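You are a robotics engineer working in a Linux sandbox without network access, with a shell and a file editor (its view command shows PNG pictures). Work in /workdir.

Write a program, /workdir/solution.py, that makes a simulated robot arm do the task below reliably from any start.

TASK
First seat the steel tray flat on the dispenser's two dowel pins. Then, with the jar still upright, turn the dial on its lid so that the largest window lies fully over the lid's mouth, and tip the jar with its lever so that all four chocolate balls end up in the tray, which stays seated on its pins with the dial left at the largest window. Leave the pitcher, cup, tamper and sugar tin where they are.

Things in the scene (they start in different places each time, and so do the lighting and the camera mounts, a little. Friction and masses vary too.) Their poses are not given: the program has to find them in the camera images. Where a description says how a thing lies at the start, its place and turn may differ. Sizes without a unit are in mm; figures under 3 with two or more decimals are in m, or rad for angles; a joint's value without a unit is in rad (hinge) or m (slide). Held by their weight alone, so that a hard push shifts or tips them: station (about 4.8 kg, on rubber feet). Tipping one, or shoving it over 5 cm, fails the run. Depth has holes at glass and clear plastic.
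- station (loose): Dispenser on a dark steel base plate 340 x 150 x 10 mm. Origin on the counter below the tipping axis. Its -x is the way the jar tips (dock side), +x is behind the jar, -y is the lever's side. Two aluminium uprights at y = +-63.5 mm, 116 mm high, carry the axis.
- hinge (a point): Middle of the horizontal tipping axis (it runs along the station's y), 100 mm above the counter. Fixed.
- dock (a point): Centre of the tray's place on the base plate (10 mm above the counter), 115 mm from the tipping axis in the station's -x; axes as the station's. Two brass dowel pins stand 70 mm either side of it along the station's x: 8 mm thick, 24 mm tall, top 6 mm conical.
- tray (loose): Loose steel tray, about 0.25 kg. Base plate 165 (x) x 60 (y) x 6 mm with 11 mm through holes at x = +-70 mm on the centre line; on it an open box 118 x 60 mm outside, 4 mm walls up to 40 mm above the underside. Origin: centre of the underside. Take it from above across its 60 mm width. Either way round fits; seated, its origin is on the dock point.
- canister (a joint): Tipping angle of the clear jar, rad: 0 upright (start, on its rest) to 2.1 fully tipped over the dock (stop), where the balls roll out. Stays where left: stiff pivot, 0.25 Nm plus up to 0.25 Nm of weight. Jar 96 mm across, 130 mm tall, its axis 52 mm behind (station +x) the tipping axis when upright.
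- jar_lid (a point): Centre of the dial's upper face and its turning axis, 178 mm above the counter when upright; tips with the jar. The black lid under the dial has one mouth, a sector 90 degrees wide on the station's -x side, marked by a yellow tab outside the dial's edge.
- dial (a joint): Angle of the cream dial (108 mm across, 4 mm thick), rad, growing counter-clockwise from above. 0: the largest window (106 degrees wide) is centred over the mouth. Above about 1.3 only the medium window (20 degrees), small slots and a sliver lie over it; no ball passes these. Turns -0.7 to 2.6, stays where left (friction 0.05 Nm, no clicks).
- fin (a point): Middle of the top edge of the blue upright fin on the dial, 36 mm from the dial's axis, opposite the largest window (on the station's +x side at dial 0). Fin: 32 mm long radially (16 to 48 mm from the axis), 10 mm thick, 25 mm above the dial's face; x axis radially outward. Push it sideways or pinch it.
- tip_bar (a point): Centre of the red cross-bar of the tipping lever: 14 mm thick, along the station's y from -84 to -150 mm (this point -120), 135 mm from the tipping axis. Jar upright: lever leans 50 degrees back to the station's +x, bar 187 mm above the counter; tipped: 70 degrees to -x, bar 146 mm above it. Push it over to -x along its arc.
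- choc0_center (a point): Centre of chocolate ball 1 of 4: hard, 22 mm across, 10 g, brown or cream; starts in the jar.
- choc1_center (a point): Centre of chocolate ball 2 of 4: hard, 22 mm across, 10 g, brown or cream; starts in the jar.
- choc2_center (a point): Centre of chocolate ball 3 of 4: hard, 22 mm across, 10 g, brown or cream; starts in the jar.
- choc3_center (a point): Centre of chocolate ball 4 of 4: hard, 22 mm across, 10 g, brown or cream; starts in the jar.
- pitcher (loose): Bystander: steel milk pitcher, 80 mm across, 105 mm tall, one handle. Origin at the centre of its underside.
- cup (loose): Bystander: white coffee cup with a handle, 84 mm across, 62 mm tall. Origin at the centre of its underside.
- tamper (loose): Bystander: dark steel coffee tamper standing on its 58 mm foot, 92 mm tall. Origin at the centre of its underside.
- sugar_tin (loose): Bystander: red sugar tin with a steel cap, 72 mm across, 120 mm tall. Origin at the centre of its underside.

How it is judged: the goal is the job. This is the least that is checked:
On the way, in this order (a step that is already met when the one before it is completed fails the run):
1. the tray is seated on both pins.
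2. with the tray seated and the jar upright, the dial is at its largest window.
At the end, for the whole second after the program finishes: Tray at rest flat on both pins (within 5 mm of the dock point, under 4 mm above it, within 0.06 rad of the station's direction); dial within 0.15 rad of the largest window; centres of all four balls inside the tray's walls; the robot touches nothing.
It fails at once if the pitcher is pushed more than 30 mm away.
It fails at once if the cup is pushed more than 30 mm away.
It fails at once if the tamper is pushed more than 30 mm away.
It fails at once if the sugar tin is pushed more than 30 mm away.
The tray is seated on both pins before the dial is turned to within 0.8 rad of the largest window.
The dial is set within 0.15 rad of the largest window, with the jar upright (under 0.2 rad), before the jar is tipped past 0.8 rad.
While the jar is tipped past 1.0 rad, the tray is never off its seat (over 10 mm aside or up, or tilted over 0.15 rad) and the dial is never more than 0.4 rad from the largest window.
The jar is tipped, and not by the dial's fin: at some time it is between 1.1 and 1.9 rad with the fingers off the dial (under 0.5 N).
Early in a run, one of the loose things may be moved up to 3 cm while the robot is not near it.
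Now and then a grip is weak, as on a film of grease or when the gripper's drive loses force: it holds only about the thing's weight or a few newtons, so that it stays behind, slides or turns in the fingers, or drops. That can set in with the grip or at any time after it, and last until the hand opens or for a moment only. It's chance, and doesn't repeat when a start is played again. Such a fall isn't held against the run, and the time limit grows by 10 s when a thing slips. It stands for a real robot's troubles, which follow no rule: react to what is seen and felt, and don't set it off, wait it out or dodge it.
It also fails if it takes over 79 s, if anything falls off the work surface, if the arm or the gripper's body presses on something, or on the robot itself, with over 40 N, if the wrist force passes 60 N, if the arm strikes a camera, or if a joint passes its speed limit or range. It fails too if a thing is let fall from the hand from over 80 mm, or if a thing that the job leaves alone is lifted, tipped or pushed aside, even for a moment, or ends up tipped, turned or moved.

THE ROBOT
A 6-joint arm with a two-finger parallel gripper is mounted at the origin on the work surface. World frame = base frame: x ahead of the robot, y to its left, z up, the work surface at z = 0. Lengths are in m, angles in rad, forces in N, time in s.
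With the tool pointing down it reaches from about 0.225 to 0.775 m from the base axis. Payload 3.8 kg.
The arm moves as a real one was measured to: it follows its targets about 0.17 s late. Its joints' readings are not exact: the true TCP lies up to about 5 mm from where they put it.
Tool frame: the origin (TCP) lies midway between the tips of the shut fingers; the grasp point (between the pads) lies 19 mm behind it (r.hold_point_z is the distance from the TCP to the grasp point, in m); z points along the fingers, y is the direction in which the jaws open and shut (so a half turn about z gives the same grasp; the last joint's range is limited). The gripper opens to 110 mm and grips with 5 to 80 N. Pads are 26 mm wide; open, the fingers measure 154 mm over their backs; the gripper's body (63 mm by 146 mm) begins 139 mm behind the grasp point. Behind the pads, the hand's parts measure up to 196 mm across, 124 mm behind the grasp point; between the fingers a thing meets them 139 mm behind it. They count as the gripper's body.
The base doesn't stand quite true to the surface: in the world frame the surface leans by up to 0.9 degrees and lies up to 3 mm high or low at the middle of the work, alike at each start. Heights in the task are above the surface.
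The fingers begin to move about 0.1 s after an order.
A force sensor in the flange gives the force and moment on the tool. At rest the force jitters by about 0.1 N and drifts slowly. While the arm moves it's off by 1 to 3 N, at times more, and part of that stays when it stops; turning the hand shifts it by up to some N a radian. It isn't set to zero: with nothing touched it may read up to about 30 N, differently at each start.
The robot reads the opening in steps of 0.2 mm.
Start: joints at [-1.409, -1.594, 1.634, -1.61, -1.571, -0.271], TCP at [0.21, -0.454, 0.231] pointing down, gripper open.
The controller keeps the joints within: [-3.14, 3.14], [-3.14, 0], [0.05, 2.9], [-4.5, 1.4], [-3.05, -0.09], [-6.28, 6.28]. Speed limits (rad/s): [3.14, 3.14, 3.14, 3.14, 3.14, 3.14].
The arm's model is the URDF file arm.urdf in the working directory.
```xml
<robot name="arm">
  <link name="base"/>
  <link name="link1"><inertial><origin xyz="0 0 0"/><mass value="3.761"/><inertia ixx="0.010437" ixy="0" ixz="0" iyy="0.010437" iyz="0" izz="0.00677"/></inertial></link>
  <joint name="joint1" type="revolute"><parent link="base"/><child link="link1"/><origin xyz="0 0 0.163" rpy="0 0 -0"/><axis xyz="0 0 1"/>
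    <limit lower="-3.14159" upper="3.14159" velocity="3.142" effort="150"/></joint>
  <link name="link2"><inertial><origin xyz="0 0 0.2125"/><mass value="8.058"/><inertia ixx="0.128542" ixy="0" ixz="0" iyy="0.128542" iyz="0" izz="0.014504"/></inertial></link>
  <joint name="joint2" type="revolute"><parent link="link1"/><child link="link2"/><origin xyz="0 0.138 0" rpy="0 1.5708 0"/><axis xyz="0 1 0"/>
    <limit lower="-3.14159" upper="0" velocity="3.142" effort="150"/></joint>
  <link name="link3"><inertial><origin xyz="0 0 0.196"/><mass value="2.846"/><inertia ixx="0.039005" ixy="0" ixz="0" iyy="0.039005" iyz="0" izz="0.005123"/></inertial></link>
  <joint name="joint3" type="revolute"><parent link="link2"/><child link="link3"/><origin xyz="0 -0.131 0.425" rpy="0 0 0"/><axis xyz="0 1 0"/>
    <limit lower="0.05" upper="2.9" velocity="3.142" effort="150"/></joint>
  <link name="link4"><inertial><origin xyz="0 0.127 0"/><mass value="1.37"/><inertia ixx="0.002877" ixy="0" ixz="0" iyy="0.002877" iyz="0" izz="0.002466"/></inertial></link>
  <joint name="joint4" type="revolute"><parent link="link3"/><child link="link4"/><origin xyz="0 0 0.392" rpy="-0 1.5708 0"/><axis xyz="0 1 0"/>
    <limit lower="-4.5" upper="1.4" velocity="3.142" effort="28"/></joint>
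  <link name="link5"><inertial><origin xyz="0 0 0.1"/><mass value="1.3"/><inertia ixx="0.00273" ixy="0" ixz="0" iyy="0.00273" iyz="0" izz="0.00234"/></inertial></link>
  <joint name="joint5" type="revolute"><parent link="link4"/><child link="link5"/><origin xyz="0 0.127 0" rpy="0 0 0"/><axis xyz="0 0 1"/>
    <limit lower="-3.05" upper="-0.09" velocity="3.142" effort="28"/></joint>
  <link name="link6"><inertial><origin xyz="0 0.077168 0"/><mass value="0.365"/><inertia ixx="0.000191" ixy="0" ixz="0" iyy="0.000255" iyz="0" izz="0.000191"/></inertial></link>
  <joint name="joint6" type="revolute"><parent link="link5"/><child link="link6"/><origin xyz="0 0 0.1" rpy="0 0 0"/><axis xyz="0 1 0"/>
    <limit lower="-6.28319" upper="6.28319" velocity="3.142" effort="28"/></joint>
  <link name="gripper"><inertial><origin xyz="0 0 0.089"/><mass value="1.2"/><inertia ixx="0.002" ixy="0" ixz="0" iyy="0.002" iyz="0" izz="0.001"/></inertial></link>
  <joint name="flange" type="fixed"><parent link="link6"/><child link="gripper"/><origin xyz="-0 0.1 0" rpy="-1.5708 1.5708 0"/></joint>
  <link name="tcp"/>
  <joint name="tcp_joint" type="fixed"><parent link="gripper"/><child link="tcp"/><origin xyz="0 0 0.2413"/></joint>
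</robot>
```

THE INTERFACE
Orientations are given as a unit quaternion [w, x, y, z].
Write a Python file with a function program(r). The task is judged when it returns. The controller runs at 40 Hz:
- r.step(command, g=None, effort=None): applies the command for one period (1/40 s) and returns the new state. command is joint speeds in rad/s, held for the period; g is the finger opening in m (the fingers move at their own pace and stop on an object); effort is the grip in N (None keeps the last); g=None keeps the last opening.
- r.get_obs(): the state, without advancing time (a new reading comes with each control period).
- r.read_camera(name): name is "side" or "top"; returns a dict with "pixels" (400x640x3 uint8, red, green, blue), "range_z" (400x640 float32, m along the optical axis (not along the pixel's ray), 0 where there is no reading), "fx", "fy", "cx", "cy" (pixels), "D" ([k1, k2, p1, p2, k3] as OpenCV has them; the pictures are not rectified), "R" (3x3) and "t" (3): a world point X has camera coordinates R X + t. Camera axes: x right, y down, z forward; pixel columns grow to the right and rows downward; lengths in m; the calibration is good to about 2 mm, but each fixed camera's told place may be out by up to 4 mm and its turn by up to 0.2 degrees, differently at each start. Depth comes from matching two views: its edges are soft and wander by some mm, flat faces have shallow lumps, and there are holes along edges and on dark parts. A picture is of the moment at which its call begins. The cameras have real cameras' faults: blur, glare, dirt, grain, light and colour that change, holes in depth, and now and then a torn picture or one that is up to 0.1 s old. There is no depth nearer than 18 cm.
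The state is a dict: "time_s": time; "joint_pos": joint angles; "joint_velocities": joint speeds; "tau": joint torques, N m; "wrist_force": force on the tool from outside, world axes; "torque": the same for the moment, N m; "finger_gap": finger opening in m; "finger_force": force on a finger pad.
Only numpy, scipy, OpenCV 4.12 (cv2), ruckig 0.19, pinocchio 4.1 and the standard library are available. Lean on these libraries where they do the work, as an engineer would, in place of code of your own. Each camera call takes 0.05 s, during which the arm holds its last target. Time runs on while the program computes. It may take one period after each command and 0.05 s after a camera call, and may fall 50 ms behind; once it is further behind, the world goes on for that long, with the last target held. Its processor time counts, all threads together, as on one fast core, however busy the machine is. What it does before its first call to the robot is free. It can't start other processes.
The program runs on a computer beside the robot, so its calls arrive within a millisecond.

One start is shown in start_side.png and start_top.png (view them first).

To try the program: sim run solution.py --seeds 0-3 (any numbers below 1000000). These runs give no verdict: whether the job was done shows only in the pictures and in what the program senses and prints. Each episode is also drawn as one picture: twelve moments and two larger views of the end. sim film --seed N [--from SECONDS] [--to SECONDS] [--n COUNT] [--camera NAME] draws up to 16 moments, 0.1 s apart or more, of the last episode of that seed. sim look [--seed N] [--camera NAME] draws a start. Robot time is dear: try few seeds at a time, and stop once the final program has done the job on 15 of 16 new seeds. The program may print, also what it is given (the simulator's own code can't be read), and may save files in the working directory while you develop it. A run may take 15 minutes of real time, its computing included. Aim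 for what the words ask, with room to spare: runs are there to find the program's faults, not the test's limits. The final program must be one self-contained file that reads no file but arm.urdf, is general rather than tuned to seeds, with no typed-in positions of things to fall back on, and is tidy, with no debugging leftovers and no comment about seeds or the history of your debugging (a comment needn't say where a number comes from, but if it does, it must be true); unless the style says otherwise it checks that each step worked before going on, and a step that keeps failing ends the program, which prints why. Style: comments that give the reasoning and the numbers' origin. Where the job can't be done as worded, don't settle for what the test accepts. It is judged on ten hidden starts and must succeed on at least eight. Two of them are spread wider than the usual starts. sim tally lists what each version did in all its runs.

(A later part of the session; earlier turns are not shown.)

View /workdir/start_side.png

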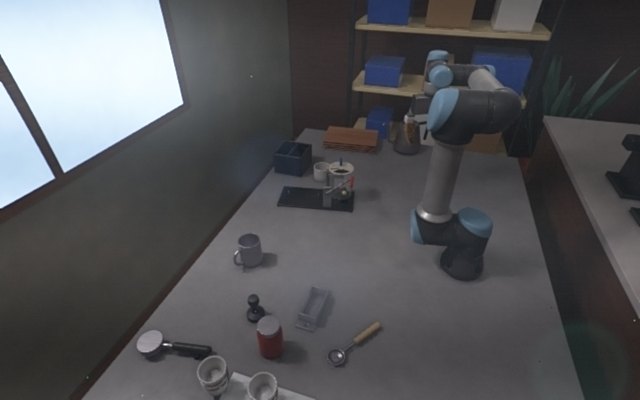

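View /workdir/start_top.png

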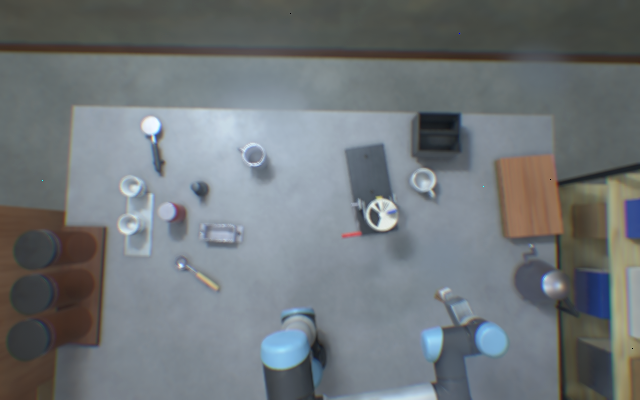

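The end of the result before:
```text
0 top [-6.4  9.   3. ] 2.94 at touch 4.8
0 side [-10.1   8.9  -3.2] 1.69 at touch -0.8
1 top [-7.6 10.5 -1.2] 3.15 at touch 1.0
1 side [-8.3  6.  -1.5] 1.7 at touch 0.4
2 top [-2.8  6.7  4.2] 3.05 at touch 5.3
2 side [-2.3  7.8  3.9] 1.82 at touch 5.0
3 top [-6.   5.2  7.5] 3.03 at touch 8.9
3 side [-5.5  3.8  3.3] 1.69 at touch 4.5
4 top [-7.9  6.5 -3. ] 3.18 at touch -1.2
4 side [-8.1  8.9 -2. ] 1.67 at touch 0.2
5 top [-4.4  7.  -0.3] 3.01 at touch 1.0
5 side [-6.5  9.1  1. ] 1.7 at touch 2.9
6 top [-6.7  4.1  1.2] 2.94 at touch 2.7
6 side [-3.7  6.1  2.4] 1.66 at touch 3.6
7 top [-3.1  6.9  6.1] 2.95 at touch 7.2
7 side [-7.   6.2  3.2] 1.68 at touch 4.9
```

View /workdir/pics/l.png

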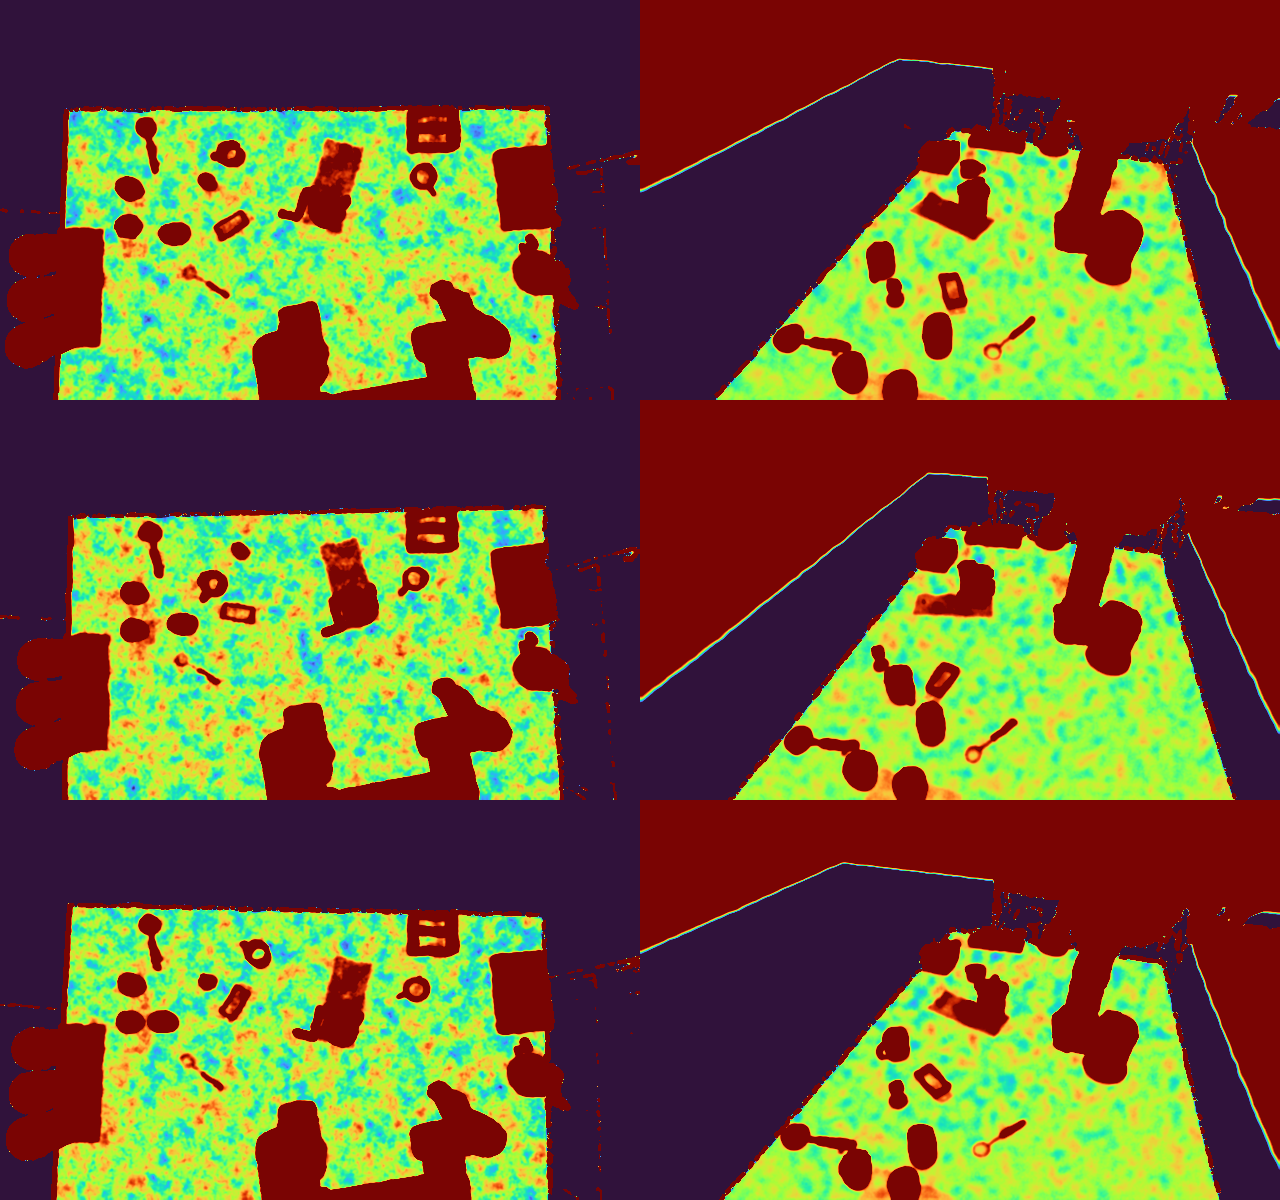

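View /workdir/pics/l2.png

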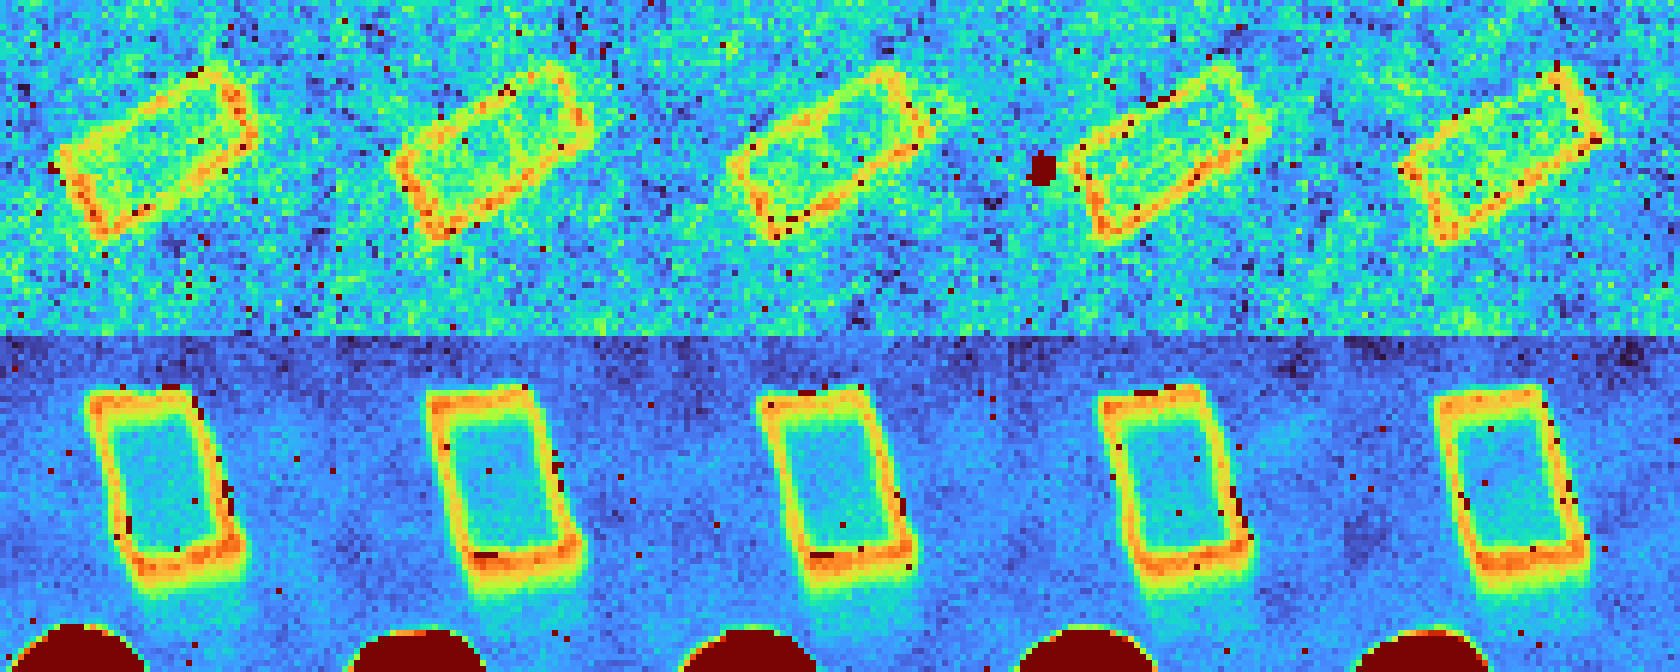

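```bash
cd /workdir; sim look --seed 8 --camera top; for s in $(seq 9 37); do sim look --seed $s --camera top >/dev/null & if (( s % 4 == 0 )); then wait; fi; done; wait; ls pics
```

```text
picture: /workdir/pics/look_1.png
all_side.png
all_top.png
film_10_0.png
film_9_0.png
g.png
l.png
l2.png
look_1.png
look_10.png
look_11.png
look_12.png
look_13.png
look_14.png
look_15.png
look_16.png
look_17.png
look_18.png
look_19.png
look_2.png
look_20.png
look_21.png
look_22.png
look_23.png
look_24.png
look_25.png
look_26.png
look_27.png
look_28.png
look_29.png
look_3.png
look_30.png
look_4.png
look_5.png
look_6.png
look_7.png
look_8.png
look_9.png
z_side.png
z_top.png
```

```bash
cd /workdir; python3 -c "
import cv2,numpy as np
I=[cv2.imread(f'pics/look_{i}.png') for i in range(1,31)];print(I[0].shape)
I=[cv2.resize(cv2.resize(i,(640,400))[105:295,140:470],None,fx=1.2,fy=1.2) for i in I]
cv2.imwrite('pics/looks.png',np.vstack([np.hstack(I[i:i+5]) for i in range(0,30,5)]))"; rm pics/look_*
```

View /workdir/pics/looks.png

```text
(400, 640, 3)
```

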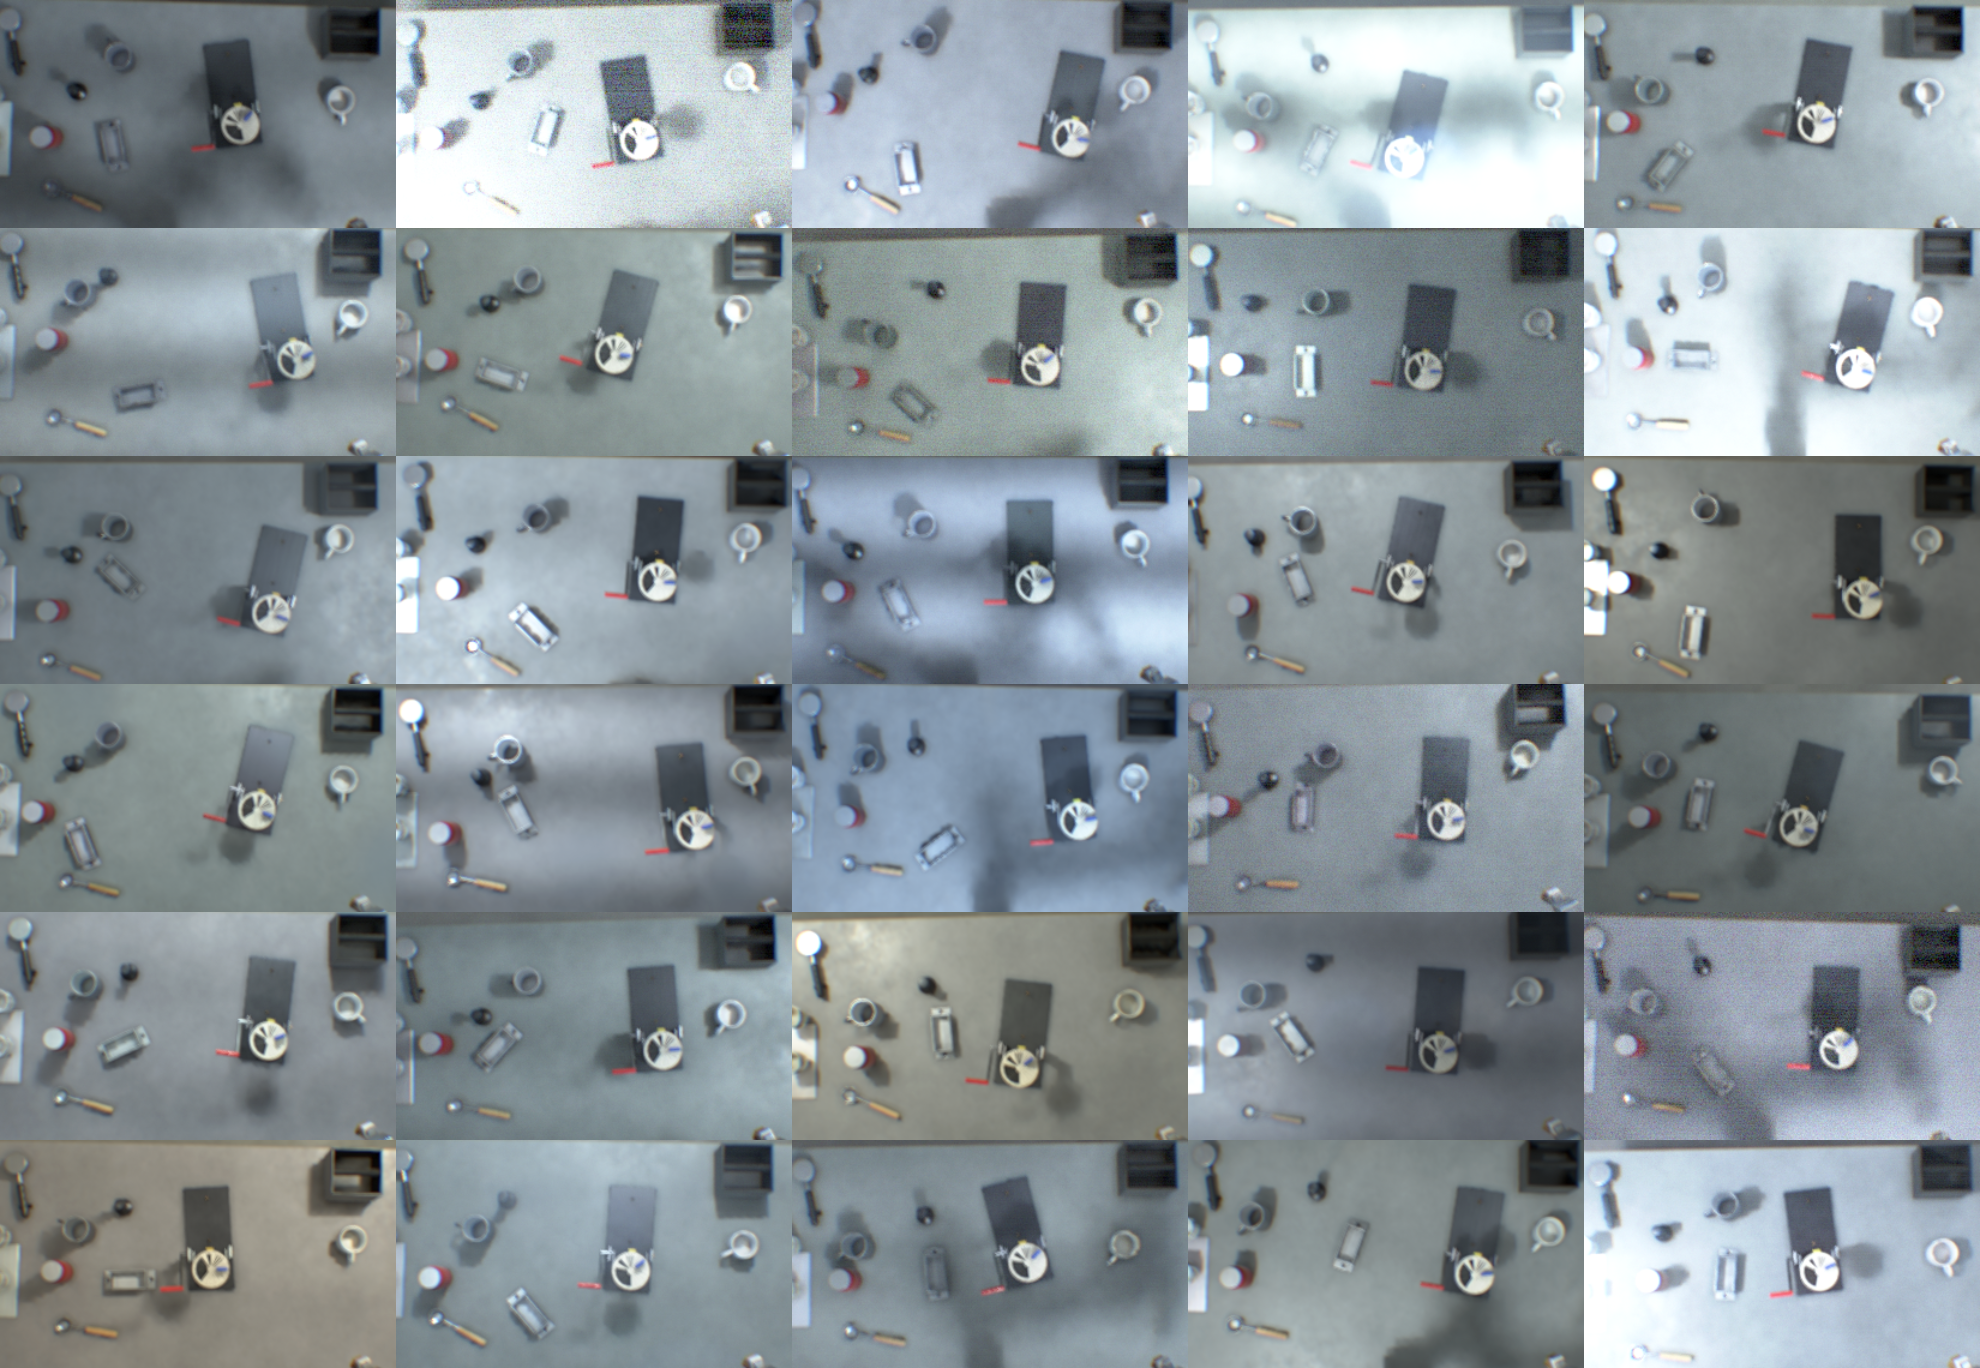

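```bash
cd /workdir; cat > p1.py <<'E'
"""Seat the tray on the dispenser, open the dial and tip the balls into the tray.

Poses are 4x4 matrices in the counter frame: the robot's base frame, levelled so
that the counter is z = 0. Lengths are in m. Sizes come from the task's text
unless a comment says otherwise.
"""
import cv2
import numpy as np
import pinocchio as pin
from ruckig import InputParameter, Ruckig, Trajectory
from scipy.ndimage import map_coordinates
from scipy.optimize import least_squares
from scipy.spatial.transform import Rotation

cv2.setNumThreads(1)  # every thread's time is charged, so more of them gain nothing

DT = 1 / 40

# Station, in its own frame. The text gives the plate's length but not where it
# ends; the ends were measured in the top camera against the dial's centre.
PLATE_X, PLATE_Y, PLATE_Z = (-0.222, 0.118), 0.075, 0.010
DOCK_X, PIN_TOP = -0.115, 0.034
HINGE_Z = 0.100
DIAL_X, DIAL_Z, DIAL_RADIUS = 0.052, 0.178, 0.054
FIN_RADIUS, FIN_THICK, FIN_HEIGHT = 0.033, 0.010, 0.025
BAR_RADIUS, BAR_Y, BAR_THICK = 0.135, -0.120, 0.014
LEVER_LEAN, TIP_STOP = np.radians(50), 2.1

# Tray, as boxes (low corner, high corner): the base plate and the four walls.
TRAY_WIDTH, TRAY_HEIGHT = 0.060, 0.040
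TRAY_BOXES = 1e-3 * np.array([
    [[-82.5, -30, 0], [82.5, 30, 6]],
    [[-59, -30, 0], [59, -26, 40]], [[-59, 26, 0], [59, 30, 40]],
    [[-59, -30, 0], [-55, 30, 40]], [[55, -30, 0], [59, 30, 40]]])
PLATE_BOX = np.array([[[PLATE_X[0], -PLATE_Y, 0], [PLATE_X[1], PLATE_Y, PLATE_Z]]])

# Things are looked for in the part of the counter that the arm can reach.
WORK_X, WORK_Y, WORK_MIDDLE = (0.16, 0.84), (-0.60, 0.60), np.array([0.5, 0.0, 0.0])


class Failed(Exception):
    """A step that cannot be completed; the message says why."""


def pose(x=0.0, y=0.0, z=0.0, yaw=0.0, pitch=0.0, roll=0.0):
    T = np.eye(4)
    T[:3, :3] = pin.rpy.rpyToMatrix(roll, pitch, yaw)
    T[:3, 3] = x, y, z
    return T


def apply(T, points):
    return np.asarray(points) @ T[:3, :3].T + T[:3, 3]


def yaw_of(T):
    return np.arctan2(T[1, 0], T[0, 0])


def wrap(angle, period=2 * np.pi):
    return (angle + period / 2) % period - period / 2


def bar_centre(tip):
    """The red bar in the station's frame when the jar is tipped by `tip`."""
    lean = LEVER_LEAN - tip
    return np.array([BAR_RADIUS * np.sin(lean), BAR_Y, HINGE_Z + BAR_RADIUS * np.cos(lean)])


# --------------------------------------------------------------------------- seeing

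class Camera:
    """A fixed camera whose told pose is corrected so that it sees the counter at z = 0."""

    def __init__(self, frames):
        f = frames[0]
        self.K = np.array([[f["fx"], 0, f["cx"]], [0, f["fy"], f["cy"]], [0, 0, 1.0]])
        self.D = np.array(f["D"], float)
        rows, cols = np.indices(f["range_z"].shape, dtype=np.float32)
        flat = cv2.undistortPoints(np.dstack([cols, rows]).reshape(-1, 1, 2), self.K, self.D)
        rays = np.dstack([flat.reshape(*rows.shape, 2), np.ones_like(rows)])
        told = np.eye(4)
        told[:3, :3], told[:3, 3] = f["R"], f["t"]
        told = np.linalg.inv(told)
        points = apply(told, (rays * mean_depth(frames)[..., None])[::3, ::3].reshape(-1, 3))
        self.plane = fit_counter(points)
        self.T = np.linalg.inv(counter_pose(self.plane)) @ told
        self.origin = self.T[:3, 3]
        self.rays = (rays @ self.T[:3, :3].T).astype(np.float32)

    def project(self, points):
        """Pixel (column, row) of each point. Only k1 and k2 of these lenses are not zero."""
        p = apply(np.linalg.inv(self.T), points)
        xy = p[..., :2] / p[..., 2:]
        r2 = np.sum(xy ** 2, -1, keepdims=True)
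        return xy * (1 + r2 * (self.D[0] + r2 * self.D[1])) * np.diag(self.K)[:2] + self.K[:2, 2]


def mean_depth(frames):
    """Mean of the valid readings per pixel; NaN where there are none."""
    depth = np.array([f["range_z"] for f in frames])
    count = np.count_nonzero(depth, axis=0).astype(np.float32)
    return depth.sum(0) / np.where(count > 0, count, np.float32("nan"))


def in_work_area(p):
    return ((p[..., 0] > WORK_X[0]) & (p[..., 0] < WORK_X[1])
            & (p[..., 1] > WORK_Y[0]) & (p[..., 1] < WORK_Y[1]))


def fit_counter(points):
    """(slope x, slope y, height at the middle of the work) of the counter."""
    p = points[in_work_area(points) & (np.abs(points[:, 2]) < 0.03)]
    A = np.c_[p[:, :2] - WORK_MIDDLE[:2], np.ones(len(p))]
    keep = np.ones(len(p), bool)
    for _ in range(5):
        plane = np.linalg.lstsq(A[keep], p[keep, 2], rcond=None)[0]
        error = np.abs(p[:, 2] - A @ plane)
        keep = error < 3.5 * np.median(error)
    return plane


def counter_pose(plane):
    """The counter frame in the base frame."""
    return (pose(*WORK_MIDDLE[:2], plane[2], pitch=-plane[0], roll=plane[1])
            @ pose(*-WORK_MIDDLE))


class View:
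    """Several frames of a still scene, averaged: most of the noise is new in each frame."""

    def __init__(self, camera, frames):
        self.camera = camera
        self.colour = np.mean([f["pixels"] for f in frames], axis=0, dtype=np.float32)
        self.depth = mean_depth(frames)
        self.height = camera.origin[2] + camera.rays[..., 2] * self.depth

    def sample(self, image, points):
        uv = self.camera.project(points)
        return map_coordinates(image, [uv[..., 1], uv[..., 0]], order=1, mode="nearest")


def match_outline(view, level, band, outline, size, yaws, near=None):
    """Coarse (score, pose) of the shape that best fits what is seen at a given height.

    The view is laid onto the plane z = level and marked where the measured height is in
    `band`. outline(x, y) gives 1 where the shape must be marked, -1 where it must not.
    The score is the marked share of the first less that of the second.
    """
    cell = 0.004
    (x0, x1), (y0, y1) = WORK_X, WORK_Y
    if near is not None:
        (x0, x1), (y0, y1) = ((c - size - 0.05, c + size + 0.05) for c in near[:2, 3])
    gx, gy = np.meshgrid(np.arange(x0, x1, cell), np.arange(y0, y1, cell), indexing="ij")
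    marked = ((view.height > band[0]) & (view.height < band[1])).astype(np.float32)
    marked = view.sample(marked, np.dstack([gx, gy, np.full_like(gx, level)]))
    n = int(size / cell)
    u, v = np.mgrid[-n:n + 1, -n:n + 1] * cell
    best = (-np.inf, None)
    for yaw in yaws:
        c, s = np.cos(yaw), np.sin(yaw)
        w = outline(c * u + s * v, c * v - s * u)
        w = np.where(w > 0, w / w[w > 0].sum(), w / -w[w < 0].sum()).astype(np.float32)
        score = cv2.filter2D(marked, -1, w, borderType=cv2.BORDER_CONSTANT)
        at = np.unravel_index(score.argmax(), score.shape)
        if score[at] > best[0]:
            best = (score[at], pose(gx[at], gy[at], 0, yaw))
    return best


def rim_outline(x, y):
    out = np.maximum(np.abs(x) - 0.057, np.abs(y) - 0.028)  # distance from the walls' middle
    return 1.0 * (np.abs(out) < 0.004) - (out < -0.014) - ((out > 0.013) & (out < 0.022))


def dial_and_bar_outline(x, y):
    """Centred on the dial. The bar counts fivefold, as it alone gives the yaw."""
    r = np.hypot(x, y)
    bar = (np.abs(x + DIAL_X - bar_centre(0)[0]) < 0.008) & (np.abs(y - BAR_Y) < 0.030)
    return 1.0 * (r < DIAL_RADIUS) + 5.0 * bar - ((r > 0.064) & (r < 0.080))


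def find_station(view, near=None):
    """The station's pose with the jar upright, or None if it is not seen clearly."""
    if near is None:
        yaws, dial = np.radians(np.arange(-180, 180, 5)), None
    else:
        yaws, dial = yaw_of(near) + np.radians(np.arange(-12, 13, 3)), near @ pose(DIAL_X)
    score, dial = match_outline(view, 0.182, (0.150, 0.215), dial_and_bar_outline, 0.17, yaws, dial)
    return fit_station(view, dial @ pose(-DIAL_X)) if score > 0.5 else None


def fit_station(view, T, upright=True):
    """Refine the station's pose on the colour edges of the dark plate and the cream dial.

    Colour edges are steadier than depth edges. Blur and glare move each edge towards its
    dark side, so that shift is fitted as well.
    """
    points, normals = [], []
    eye = apply(np.linalg.inv(T), view.camera.origin)
    sides = [((x, s * PLATE_Y), (0, s)) for s in (-1, 1)
             for x in np.arange(PLATE_X[0] + 0.012, PLATE_X[1] - 0.01, 0.005)]
    sides += [((x, y), (s, 0)) for x, s in zip(PLATE_X, (-1, 1))
              for y in np.arange(-0.063, 0.064, 0.004)]
    for xy, normal in sides:
        # Where the plate's side faces the camera, its outline is the lower edge.
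        p = np.r_[xy, 0 if (eye[:2] - xy) @ normal > 0 else PLATE_Z]
        points.append(p)
        normals.append(np.r_[normal, 0])
    for a in np.arange(0, 2 * np.pi, 0.1) if upright and eye[2] > 1.3 else []:
        out = np.array([np.cos(a), np.sin(a), 0])
        points.append([DIAL_X, 0, DIAL_Z - 0.001] + DIAL_RADIUS * out)
        normals.append(-out)
    points, normals = np.array(points), np.array(normals)
    grey = cv2.GaussianBlur(view.colour.mean(2), (0, 0), 0.6)
    for reach in (0.020, 0.008, 0.006):
        offsets = np.arange(-reach, reach + 1e-6, 0.001)
        across = apply(T, points[:, None] + offsets[:, None] * normals[:, None])
        rise = np.gradient(cv2.GaussianBlur(view.sample(grey, across), (9, 1), 1.5), axis=1)
        peak = rise.argmax(1)
        strength = rise.max(1)
        hidden = view.sample(np.nan_to_num(view.height, nan=1.0), apply(T, points)) > points[:, 2] + 0.025
        good = (peak > 0) & (peak < len(offsets) - 1) & ~hidden
        if good.sum() < 40:
            return None
        good &= strength > 0.35 * np.median(strength[good])
        weight = np.clip(rise[good] - 0.7 * strength[good, None], 0, None)
        shift = weight @ offsets / weight.sum(1)
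        p, n = points[good], normals[good]
        A = np.c_[n[:, :2], p[:, 0] * n[:, 1] - p[:, 1] * n[:, 0], np.ones(len(p))]
        fit = least_squares(lambda d: A @ d - shift, np.zeros(4), jac=lambda d: A,
                            loss="cauchy", f_scale=reach / 8, x_scale=0.002)
        T = T @ pose(fit.x[0], fit.x[1], 0, fit.x[2])
    DBG.update(p=p, n=n, e=fit.fun, b=fit.x[3])
    return T if np.sum(np.abs(fit.fun) < 0.0015) > 50 else None
DBG={}

def dial_angle(view, station):
    """The dial's angle from its blue fin and from the dark of its largest window."""
    angles = np.arange(-np.pi, np.pi, 0.01)
    out = np.c_[np.cos(angles), np.sin(angles), np.zeros_like(angles)][:, None]

    def around(image, radii, z, width):
        ring = apply(station, [DIAL_X, 0, z] + out * radii[:, None])
        n = int(width / 0.01) // 2
        values = np.pad(view.sample(image, ring).mean(1), n, mode="wrap")
        return np.convolve(values, np.hanning(2 * n + 1) if width<1 else np.ones(2*n+1), "valid")

    red, green, blue = np.moveaxis(view.colour, 2, 0)
    fin = around(blue - (red + green) / 2, np.arange(0.022, 0.046, 0.002), DIAL_Z + 0.7 * FIN_HEIGHT, 0.5)
    window = around(blue, np.arange(0.022, 0.040, 0.002), DIAL_Z, np.radians(106))
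    return angles[fin.argmax()], wrap(angles[window.argmin()] - np.pi)


def box_depth(origin, rays, T, boxes):
    """Depth along each ray to the nearest of the boxes placed at T (inf for a miss)."""
    o = ((origin - T[:3, 3]) @ T[:3, :3])
    inverse = 1 / (T[:3, :3].T.astype(np.float32) @ rays.reshape(-1, 3).T + np.float32(1e-9))
    nearest = np.full(inverse.shape[1], np.inf, np.float32)
    for low, high in (boxes - o).astype(np.float32):
        a, b = low[:, None] * inverse, high[:, None] * inverse
        enter, leave = np.minimum(a, b).max(0), np.maximum(a, b).min(0)
        nearest = np.where((enter < leave) & (enter < nearest), enter, nearest)
    return nearest.reshape(rays.shape[:2])

PAR=dict(k=3,s=1.0,mix=1.0)
def fit_tray(view, T, free, station, hand=None):
    """Refine the tray's pose by drawing its depth picture and matching the measured one.

    The walls are one pixel thick, so what the camera reports is mostly its own blur; drawing
    that blur too keeps the fit unbiased. `free` indexes (x, y, z, yaw, pitch, roll) in the
    tray's frame. Returns the pose and the share of the tray's relief that it explains.
    """
    camera, fine = view.camera, 3
    corners = camera.project(apply(T, [[x, y, z] for x in (-0.095, 0.095) for y in (-0.042, 0.042)
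                                       for z in (0, TRAY_HEIGHT)]))
    c0, r0 = np.maximum(corners.min(0).astype(int) - 2, 0)
    c1, r1 = corners.max(0).astype(int) + 3
    window = np.s_[r0:r1, c0:c1]
    measured = view.depth[window]
    use = np.zeros(measured.shape, np.uint8)
    cv2.fillConvexPoly(use, cv2.convexHull((corners - (c0, r0)).astype(np.int32)), 1)
    if hand is not None:
        for s in (-1, 1):
            finger = camera.project(apply(hand, [[x, s * y, -z] for x in (-0.022, 0.022) for y, z in (
                (0.022, -0.008), (0.042, -0.008), (0.022, 0.14), (0.08, 0.14))]))
            cv2.fillConvexPoly(use, cv2.convexHull((finger - (c0, r0)).astype(np.int32)), 0)
    use = (use > 0) & np.isfinite(measured)
    rays = cv2.resize(camera.rays[window], None, fx=fine, fy=fine, interpolation=cv2.INTER_LINEAR)
    ground = np.minimum(-camera.origin[2] / rays[..., 2],
                        box_depth(camera.origin, rays, station, PLATE_BOX)).astype(np.float32)

    def as_sensed(depth):
        k=PAR['k']
        depth = PAR['mix']*cv2.erode(depth, np.ones((k, k), np.uint8))+(1-PAR['mix'])*depth
        depth = cv2.GaussianBlur(depth, (0, 0), PAR['s'] * fine)
        return depth[fine // 2::fine, fine // 2::fine][use]

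    def drawn(T):
        return as_sensed(np.minimum(ground, box_depth(camera.origin, rays, T, TRAY_BOXES)))

    steps = (np.eye(6) * [0.0015, 0.0015, 0.0015, 0.03, 0.03, 0.05])[list(free)]
    for _ in range(8):
        model = drawn(T)
        error = measured[use] - model
        weight = 1 / np.hypot(1, error / 0.008)
        J = np.array([(drawn(T @ pose(*s)) - drawn(T @ pose(*-s))) / 2 for s in steps]).T
        move = np.linalg.lstsq(J * weight[:, None], error * weight, rcond=None)[0]
        T = T @ pose(*np.clip(move, -3, 3) @ steps)
        if np.abs(move).max() < 0.15:
            break
    relief = as_sensed(ground) - model
    DBG.update(err=error,it=_,use=use)
    return T, 1 - np.abs(error) @ relief / (relief @ relief + 1e-9)
E
cat > v5.py <<'E'
from p1 import *
import pickle,time,p1
V={}
for s in range(8):
  d=pickle.load(open(f'data/s{s}.pkl','rb')); near=None;tn=None
  for n in('top','side'):
    t=time.process_time()
    c=Camera(d[n]); v=View(c,d[n]); t1=time.process_time()
    S=find_station(v,near); t2=time.process_time()
    e,p,nn=DBG['e'],DBG['p'],DBG['n']
    grp=[np.median(e[m])*1e3 if m.any() else np.nan for m in((p[:,2]<.1)&(nn[:,0]==-1),(p[:,2]<.1)&(nn[:,0]==1),(p[:,2]<.1)&(nn[:,1]==-1),(p[:,2]<.1)&(nn[:,1]==1),(p[:,2]>.1)&(nn[:,0]>.6),(p[:,2]>.1)&(nn[:,0]<-.6))]
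    sc,T0=match_outline(v,.032,(.017,.055),rim_outline,.095,np.radians(np.arange(0,180,6)),tn); t3=time.process_time()
    T,q=fit_tray(v,T0,(0,1,3),S); t4=time.process_time()
    print(s,n,'S',np.round(S[:2,3]*1e3,1),round(np.degrees(yaw_of(S)),2),(abs(e)<.0015).sum(),'b %.1f'%(DBG['b']*1e3),np.round(grp,1),'dial',np.round(dial_angle(v,S),2),'T %.2f %.2f'%(sc,q),np.round(T[:2,3]*1e3,1),round(np.degrees(yaw_of(T)),1),DBG['it'],np.round(np.diff([t,t1,t2,t3,t4]),2))
    if near is not None: print('      diff S',np.round((S-near)[:2,3]*1e3,1),'T',np.round((T-tn)[:2,3]*1e3,1))
    near=S;tn=T;V[s,n]=(v,T,S)
for n in('top','side'):
 for k,mix in((1,1),(3,1),(5,1),(7,1),(7,.6),(9,1)):
  row=[]
  for sg in(.3,.5,.7,1):
    PAR.update(k=k,s=sg,mix=mix); e=[]
    for s in range(0,8,2):
        v,T,S=V[s,n]; fit_tray(v,T,(0,1,3),S); e.append(DBG['err'].std())
    row.append(np.mean(e)*1e3)
  print(n,k,mix,np.round(row,2))
E
OMP_NUM_THREADS=1 python3 v5.py
```

```text
0 top S [588.3 -81.2] 164.42 191 b 0.9 [-0.1 -0.1  0.1 -0.1  0.9  3.1] dial [1.35 1.51] T 0.63 0.63 [488.3 292.2] 120.5 1 [0.07 0.34 0.17 0.03]
0 side S [583.4 -84.2] 164.51 167 b -1.1 [ 0. -0. -0. -0. nan nan] dial [1.32 1.53] T 0.88 0.83 [482.3 291.6] 121.1 2 [0.05 0.05 0.03 0.03]
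      diff S [-4.9 -3. ] T [-6.  -0.6]
1 top S [ 593.4 -160.5] -165.85 143 b 1.8 [-0.  -0.1 -0.1  0.   2.7  4. ] dial [2.1  2.14] T 0.51 0.68 [536.  288.2] 80.2 4 [0.07 0.33 0.16 0.04]
1 side S [ 596.3 -171.4] -165.87 157 b -0.3 [-0.2 -0.2  0.2  0.4  nan  nan] dial [2.   2.22] T 0.94 0.84 [538.2 276.1] 80.7 4 [0.06 0.05 0.03 0.07]
      diff S [  2.9 -10.9] T [  2.3 -12.1]
2 top S [ 528.5 -128.6] 166.77 142 b 0.4 [ 0.1  0.2 -0.  -0.5  1.4  2.4] dial [1.69 1.77] T 0.81 0.73 [569.3 283.5] 149.6 3 [0.06 0.24 0.11 0.03]
2 side S [ 529.9 -119.6] 166.99 159 b -1.4 [ 0.3  0.3 -0.2 -0.4  nan  nan] dial [1.7  1.79] T 0.97 0.81 [569.2 290.7] 147.1 3 [0.04 0.04 0.02 0.03]
      diff S [1.4 8.9] T [-0.   7.3]
3 top S [ 560.5 -119.6] -177.62 172 b -0.1 [-0.  -0.7  0.  -0.2  1.2  1. ] dial [1.35 1.42] T 0.55 0.64 [507.8 318.7] 103.4 3 [0.05 0.33 0.15 0.03]
3 side S [ 560.7 -119. ] -177.06 161 b -0.5 [ 0.   0.1 -0.1  0.   nan  nan] dial [1.34 1.43] T 0.78 0.84 [506.1 320.2] 108.7 3 [0.06 0.05 0.04 0.03]
      diff S [0.1 0.6] T [-1.7  1.5]
4 top S [525.9 -86. ] 166.36 169 b 1.0 [-0.4 -0.4  0.  -0.  -0.   3.9] dial [2.01 2.18] T 0.63 0.64 [605.7 210.9] 142.9 4 [0.06 0.3  0.11 0.05]
4 side S [529.3 -84.2] 166.64 166 b -1.0 [ 0.1  0.1 -0.  -0.1  nan  nan] dial [2.03 2.22] T 0.96 0.80 [611.1 212.4] 139.8 5 [0.06 0.05 0.04 0.07]
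      diff S [3.4 1.8] T [5.4 1.5]
5 top S [ 556.5 -243.3] 172.81 154 b 0.1 [-0.   0.  -0.1 -0.1  0.9  2.7] dial [1.88 1.98] T 0.44 0.40 [ 614.7 -428.9] 3.0 7 [0.07 0.34 0.16 0.05]
5 side S [ 559.2 -244.1] 173.0 158 b -1.2 [ 0.   0.1 -0.  -0.2  nan  nan] dial [1.87 1.99] T 0.30 -0.92 [ 625.6 -446.7] 80.9 7 [0.05 0.05 0.04 0.04]
      diff S [ 2.6 -0.8] T [ 10.9 -17.8]
6 top S [ 604.5 -172.1] 176.07 142 b 0.2 [-1.6 -0.5  0.1  0.1 -0.4  2.8] dial [1.96 2.09] T 0.74 0.73 [444.1 235.4] -1.2 2 [0.06 0.33 0.12 0.02]
6 side S [ 606.  -169.6] 175.83 161 b -1.1 [ 0.   0.  -0.  -0.1  nan  nan] dial [1.93 2.08] T 0.94 0.85 [446.1 239.6] 178.6 3 [0.05 0.04 0.03 0.04]
      diff S [1.5 2.4] T [2.  4.2]
7 top S [611.3 -32.5] 171.32 184 b 0.7 [-0.1  0.1 -0.2 -0.1  0.8  2.6] dial [1.55 1.66] T 0.73 0.72 [540.3 372.5] 91.2 2 [0.06 0.31 0.12 0.01]
7 side S [613.8 -28.5] 171.44 167 b -0.8 [ 0.   0.1  0.  -0.1  nan  nan] dial [1.59 1.65] T 0.89 0.54 [541.2 377. ] 91.6 3 [0.04 0.04 0.02 0.04]
      diff S [2.5 4.1] T [1.  4.5]
top 1 1 [6.25 5.19 4.28 3.48]
top 3 1 [7.51 6.67 5.82 4.75]
top 5 1 [8.88 8.11 7.37 6.36]
top 7 1 [10.14  9.44  8.86  8.02]
top 7 0.6 [7.08 6.65 6.18 5.49]
top 9 1 [11.27 10.67 10.05  9.36]
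side 1 1 [7.43 6.55 5.88 5.43]
side 3 1 [8.25 7.45 6.83 6.25]
side 5 1 [10.03  9.25  8.64  8.05]
side 7 1 [12.49 12.21 11.68 11.03]
side 7 0.6 [8.29 8.03 7.74 7.41]
side 9 1 [14.88 14.8  14.37 13.9 ]
```

```bash
cd /workdir; cat > v6.py <<'E'
from p1 import *
import pickle,time,p1
V={};R={'top':[],'side':[]};Dl=[]
for s in range(8):
  d=pickle.load(open(f'data/s{s}.pkl','rb')); near=None;tn=None
  for n in('top','side'):
    c=Camera(d[n]); v=View(c,d[n]); S=find_station(v,near); near=S
    sc,T0=match_outline(v,.032,(.013,.045),rim_outline,.095,np.radians(np.arange(0,180,6)),tn); print(s,n,sc,T0[:2,3])
    T,q=fit_tray(v,T0,(0,1,3),S); tn=T;V[s,n]=(v,T,S)
    if n=='top':
      gx,gy=np.meshgrid(np.arange(-.25,.15,.0005),np.arange(.1,-.17,-.0005))
      R['top'].append([np.dstack([v.sample(v.colour[...,k],apply(S,np.dstack([gx,gy,gx*0+z]))) for k in(2,1,0)]) for z in(.022,.18)])
      a=dial_angle(v,S)[0]
      gx,gy=np.meshgrid(np.arange(-.07,.07,.0003),np.arange(.07,-.07,-.0003))
      Dl.append(np.dstack([v.sample(v.colour[...,k],apply(S@pose(DIAL_X,0,0,a),np.dstack([gx,gy,gx*0+.178]))) for k in(2,1,0)]))
m=np.mean(R['top'],0)
def mark(im,x,y):
    u,v=int(round((x+.25)/.0005)),int(round((.1-y)/.0005)); cv2.line(im,(u,v-30),(u,v-12),(0,255,0));cv2.line(im,(u,v+30),(u,v+12),(0,255,0));cv2.line(im,(u-30,v),(u-12,v),(0,255,0))
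m=np.ascontiguousarray(m.astype(np.uint8))
g=m[0].astype(float); y=g[185:215,:,2].mean(0)-g[185:215,:,0].mean(0); xs=np.arange(-.25,.15,.0005)
for c in(-.185,):
    k=abs(xs-c)<.012; w=np.clip(y[k]-(y[k].max()+y[k].min())/2,0,None); print('pin',w@xs[k]/w.sum())
g=m[1].astype(float); y=g[400:480,:,2].mean(0)-g[400:480,:,1].mean(0);k=abs(xs-.103)<.02; w=np.clip(y[k]-(y[k].max()+y[k].min())/2,0,None); print('bar',w@xs[k]/w.sum())
mark(m[0],-.185,0);mark(m[0],-.045,0);mark(m[1],.1034,-.12);mark(m[1],.052,0)
cv2.imwrite('pics/a.png',np.vstack([np.hstack(m),cv2.copyMakeBorder(np.hstack([np.mean(Dl,0),Dl[0],Dl[1]]).astype(np.uint8),0,0,0,1600-3*Dl[0].shape[1],0)]))
for n in('top','side'):
 for k,mix in((1,1),(3,1),(5,.3)):
  row=[]
  for sg in(.8,1,1.2,1.4,1.7):
    PAR.update(k=k,s=sg,mix=mix); e=[]
    for s in range(0,8,2):
        v,T,S=V[s,n]; fit_tray(v,T,(0,1,3),S); e.append(DBG['err'].std())
    row.append(np.mean(e)*1e3)
  print(n,k,mix,np.round(row,2))
E
OMP_NUM_THREADS=1 python3 v6.py
```

View /workdir/pics/a.png

```text
0 top 0.8262884 [0.488 0.292]
0 side 0.8923718 [0.47928795 0.29521913]
1 top 0.78721595 [0.536 0.288]
1 side 0.94519466 [0.53896276 0.27917089]
2 top 0.931287 [0.568 0.284]
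2 side 0.9658014 [0.56826163 0.29045431]
3 top 0.7291299 [0.508 0.32 ]
3 side 0.8080031 [0.50677652 0.32172012]
4 top 0.85889167 [0.604 0.212]
4 side 0.9480248 [0.60872956 0.21392883]
5 top 0.6975823 [0.552 0.204]
5 side 0.96463436 [0.55059717 0.20299199]
6 top 0.9085021 [0.444 0.236]
6 side 0.894452 [0.44309084 0.24239238]
7 top 0.895845 [0.54  0.372]
7 side 0.90425014 [0.5432592  0.37545029]
pin -0.18251453219082903
bar 0.10596827262871898
top 1 1 [3.93 3.48 3.36 3.47 3.81]
top 3 1 [5.42 4.75 4.27 4.   3.9 ]
top 5 0.3 [4.39 3.92 3.66 3.6  3.73]
side 1 1 [6.11 5.89 5.99 6.31 6.98]
side 3 1 [7.   6.67 6.56 6.64 7.08]
side 5 0.3 [6.39 6.22 6.26 6.48 7.03]
```

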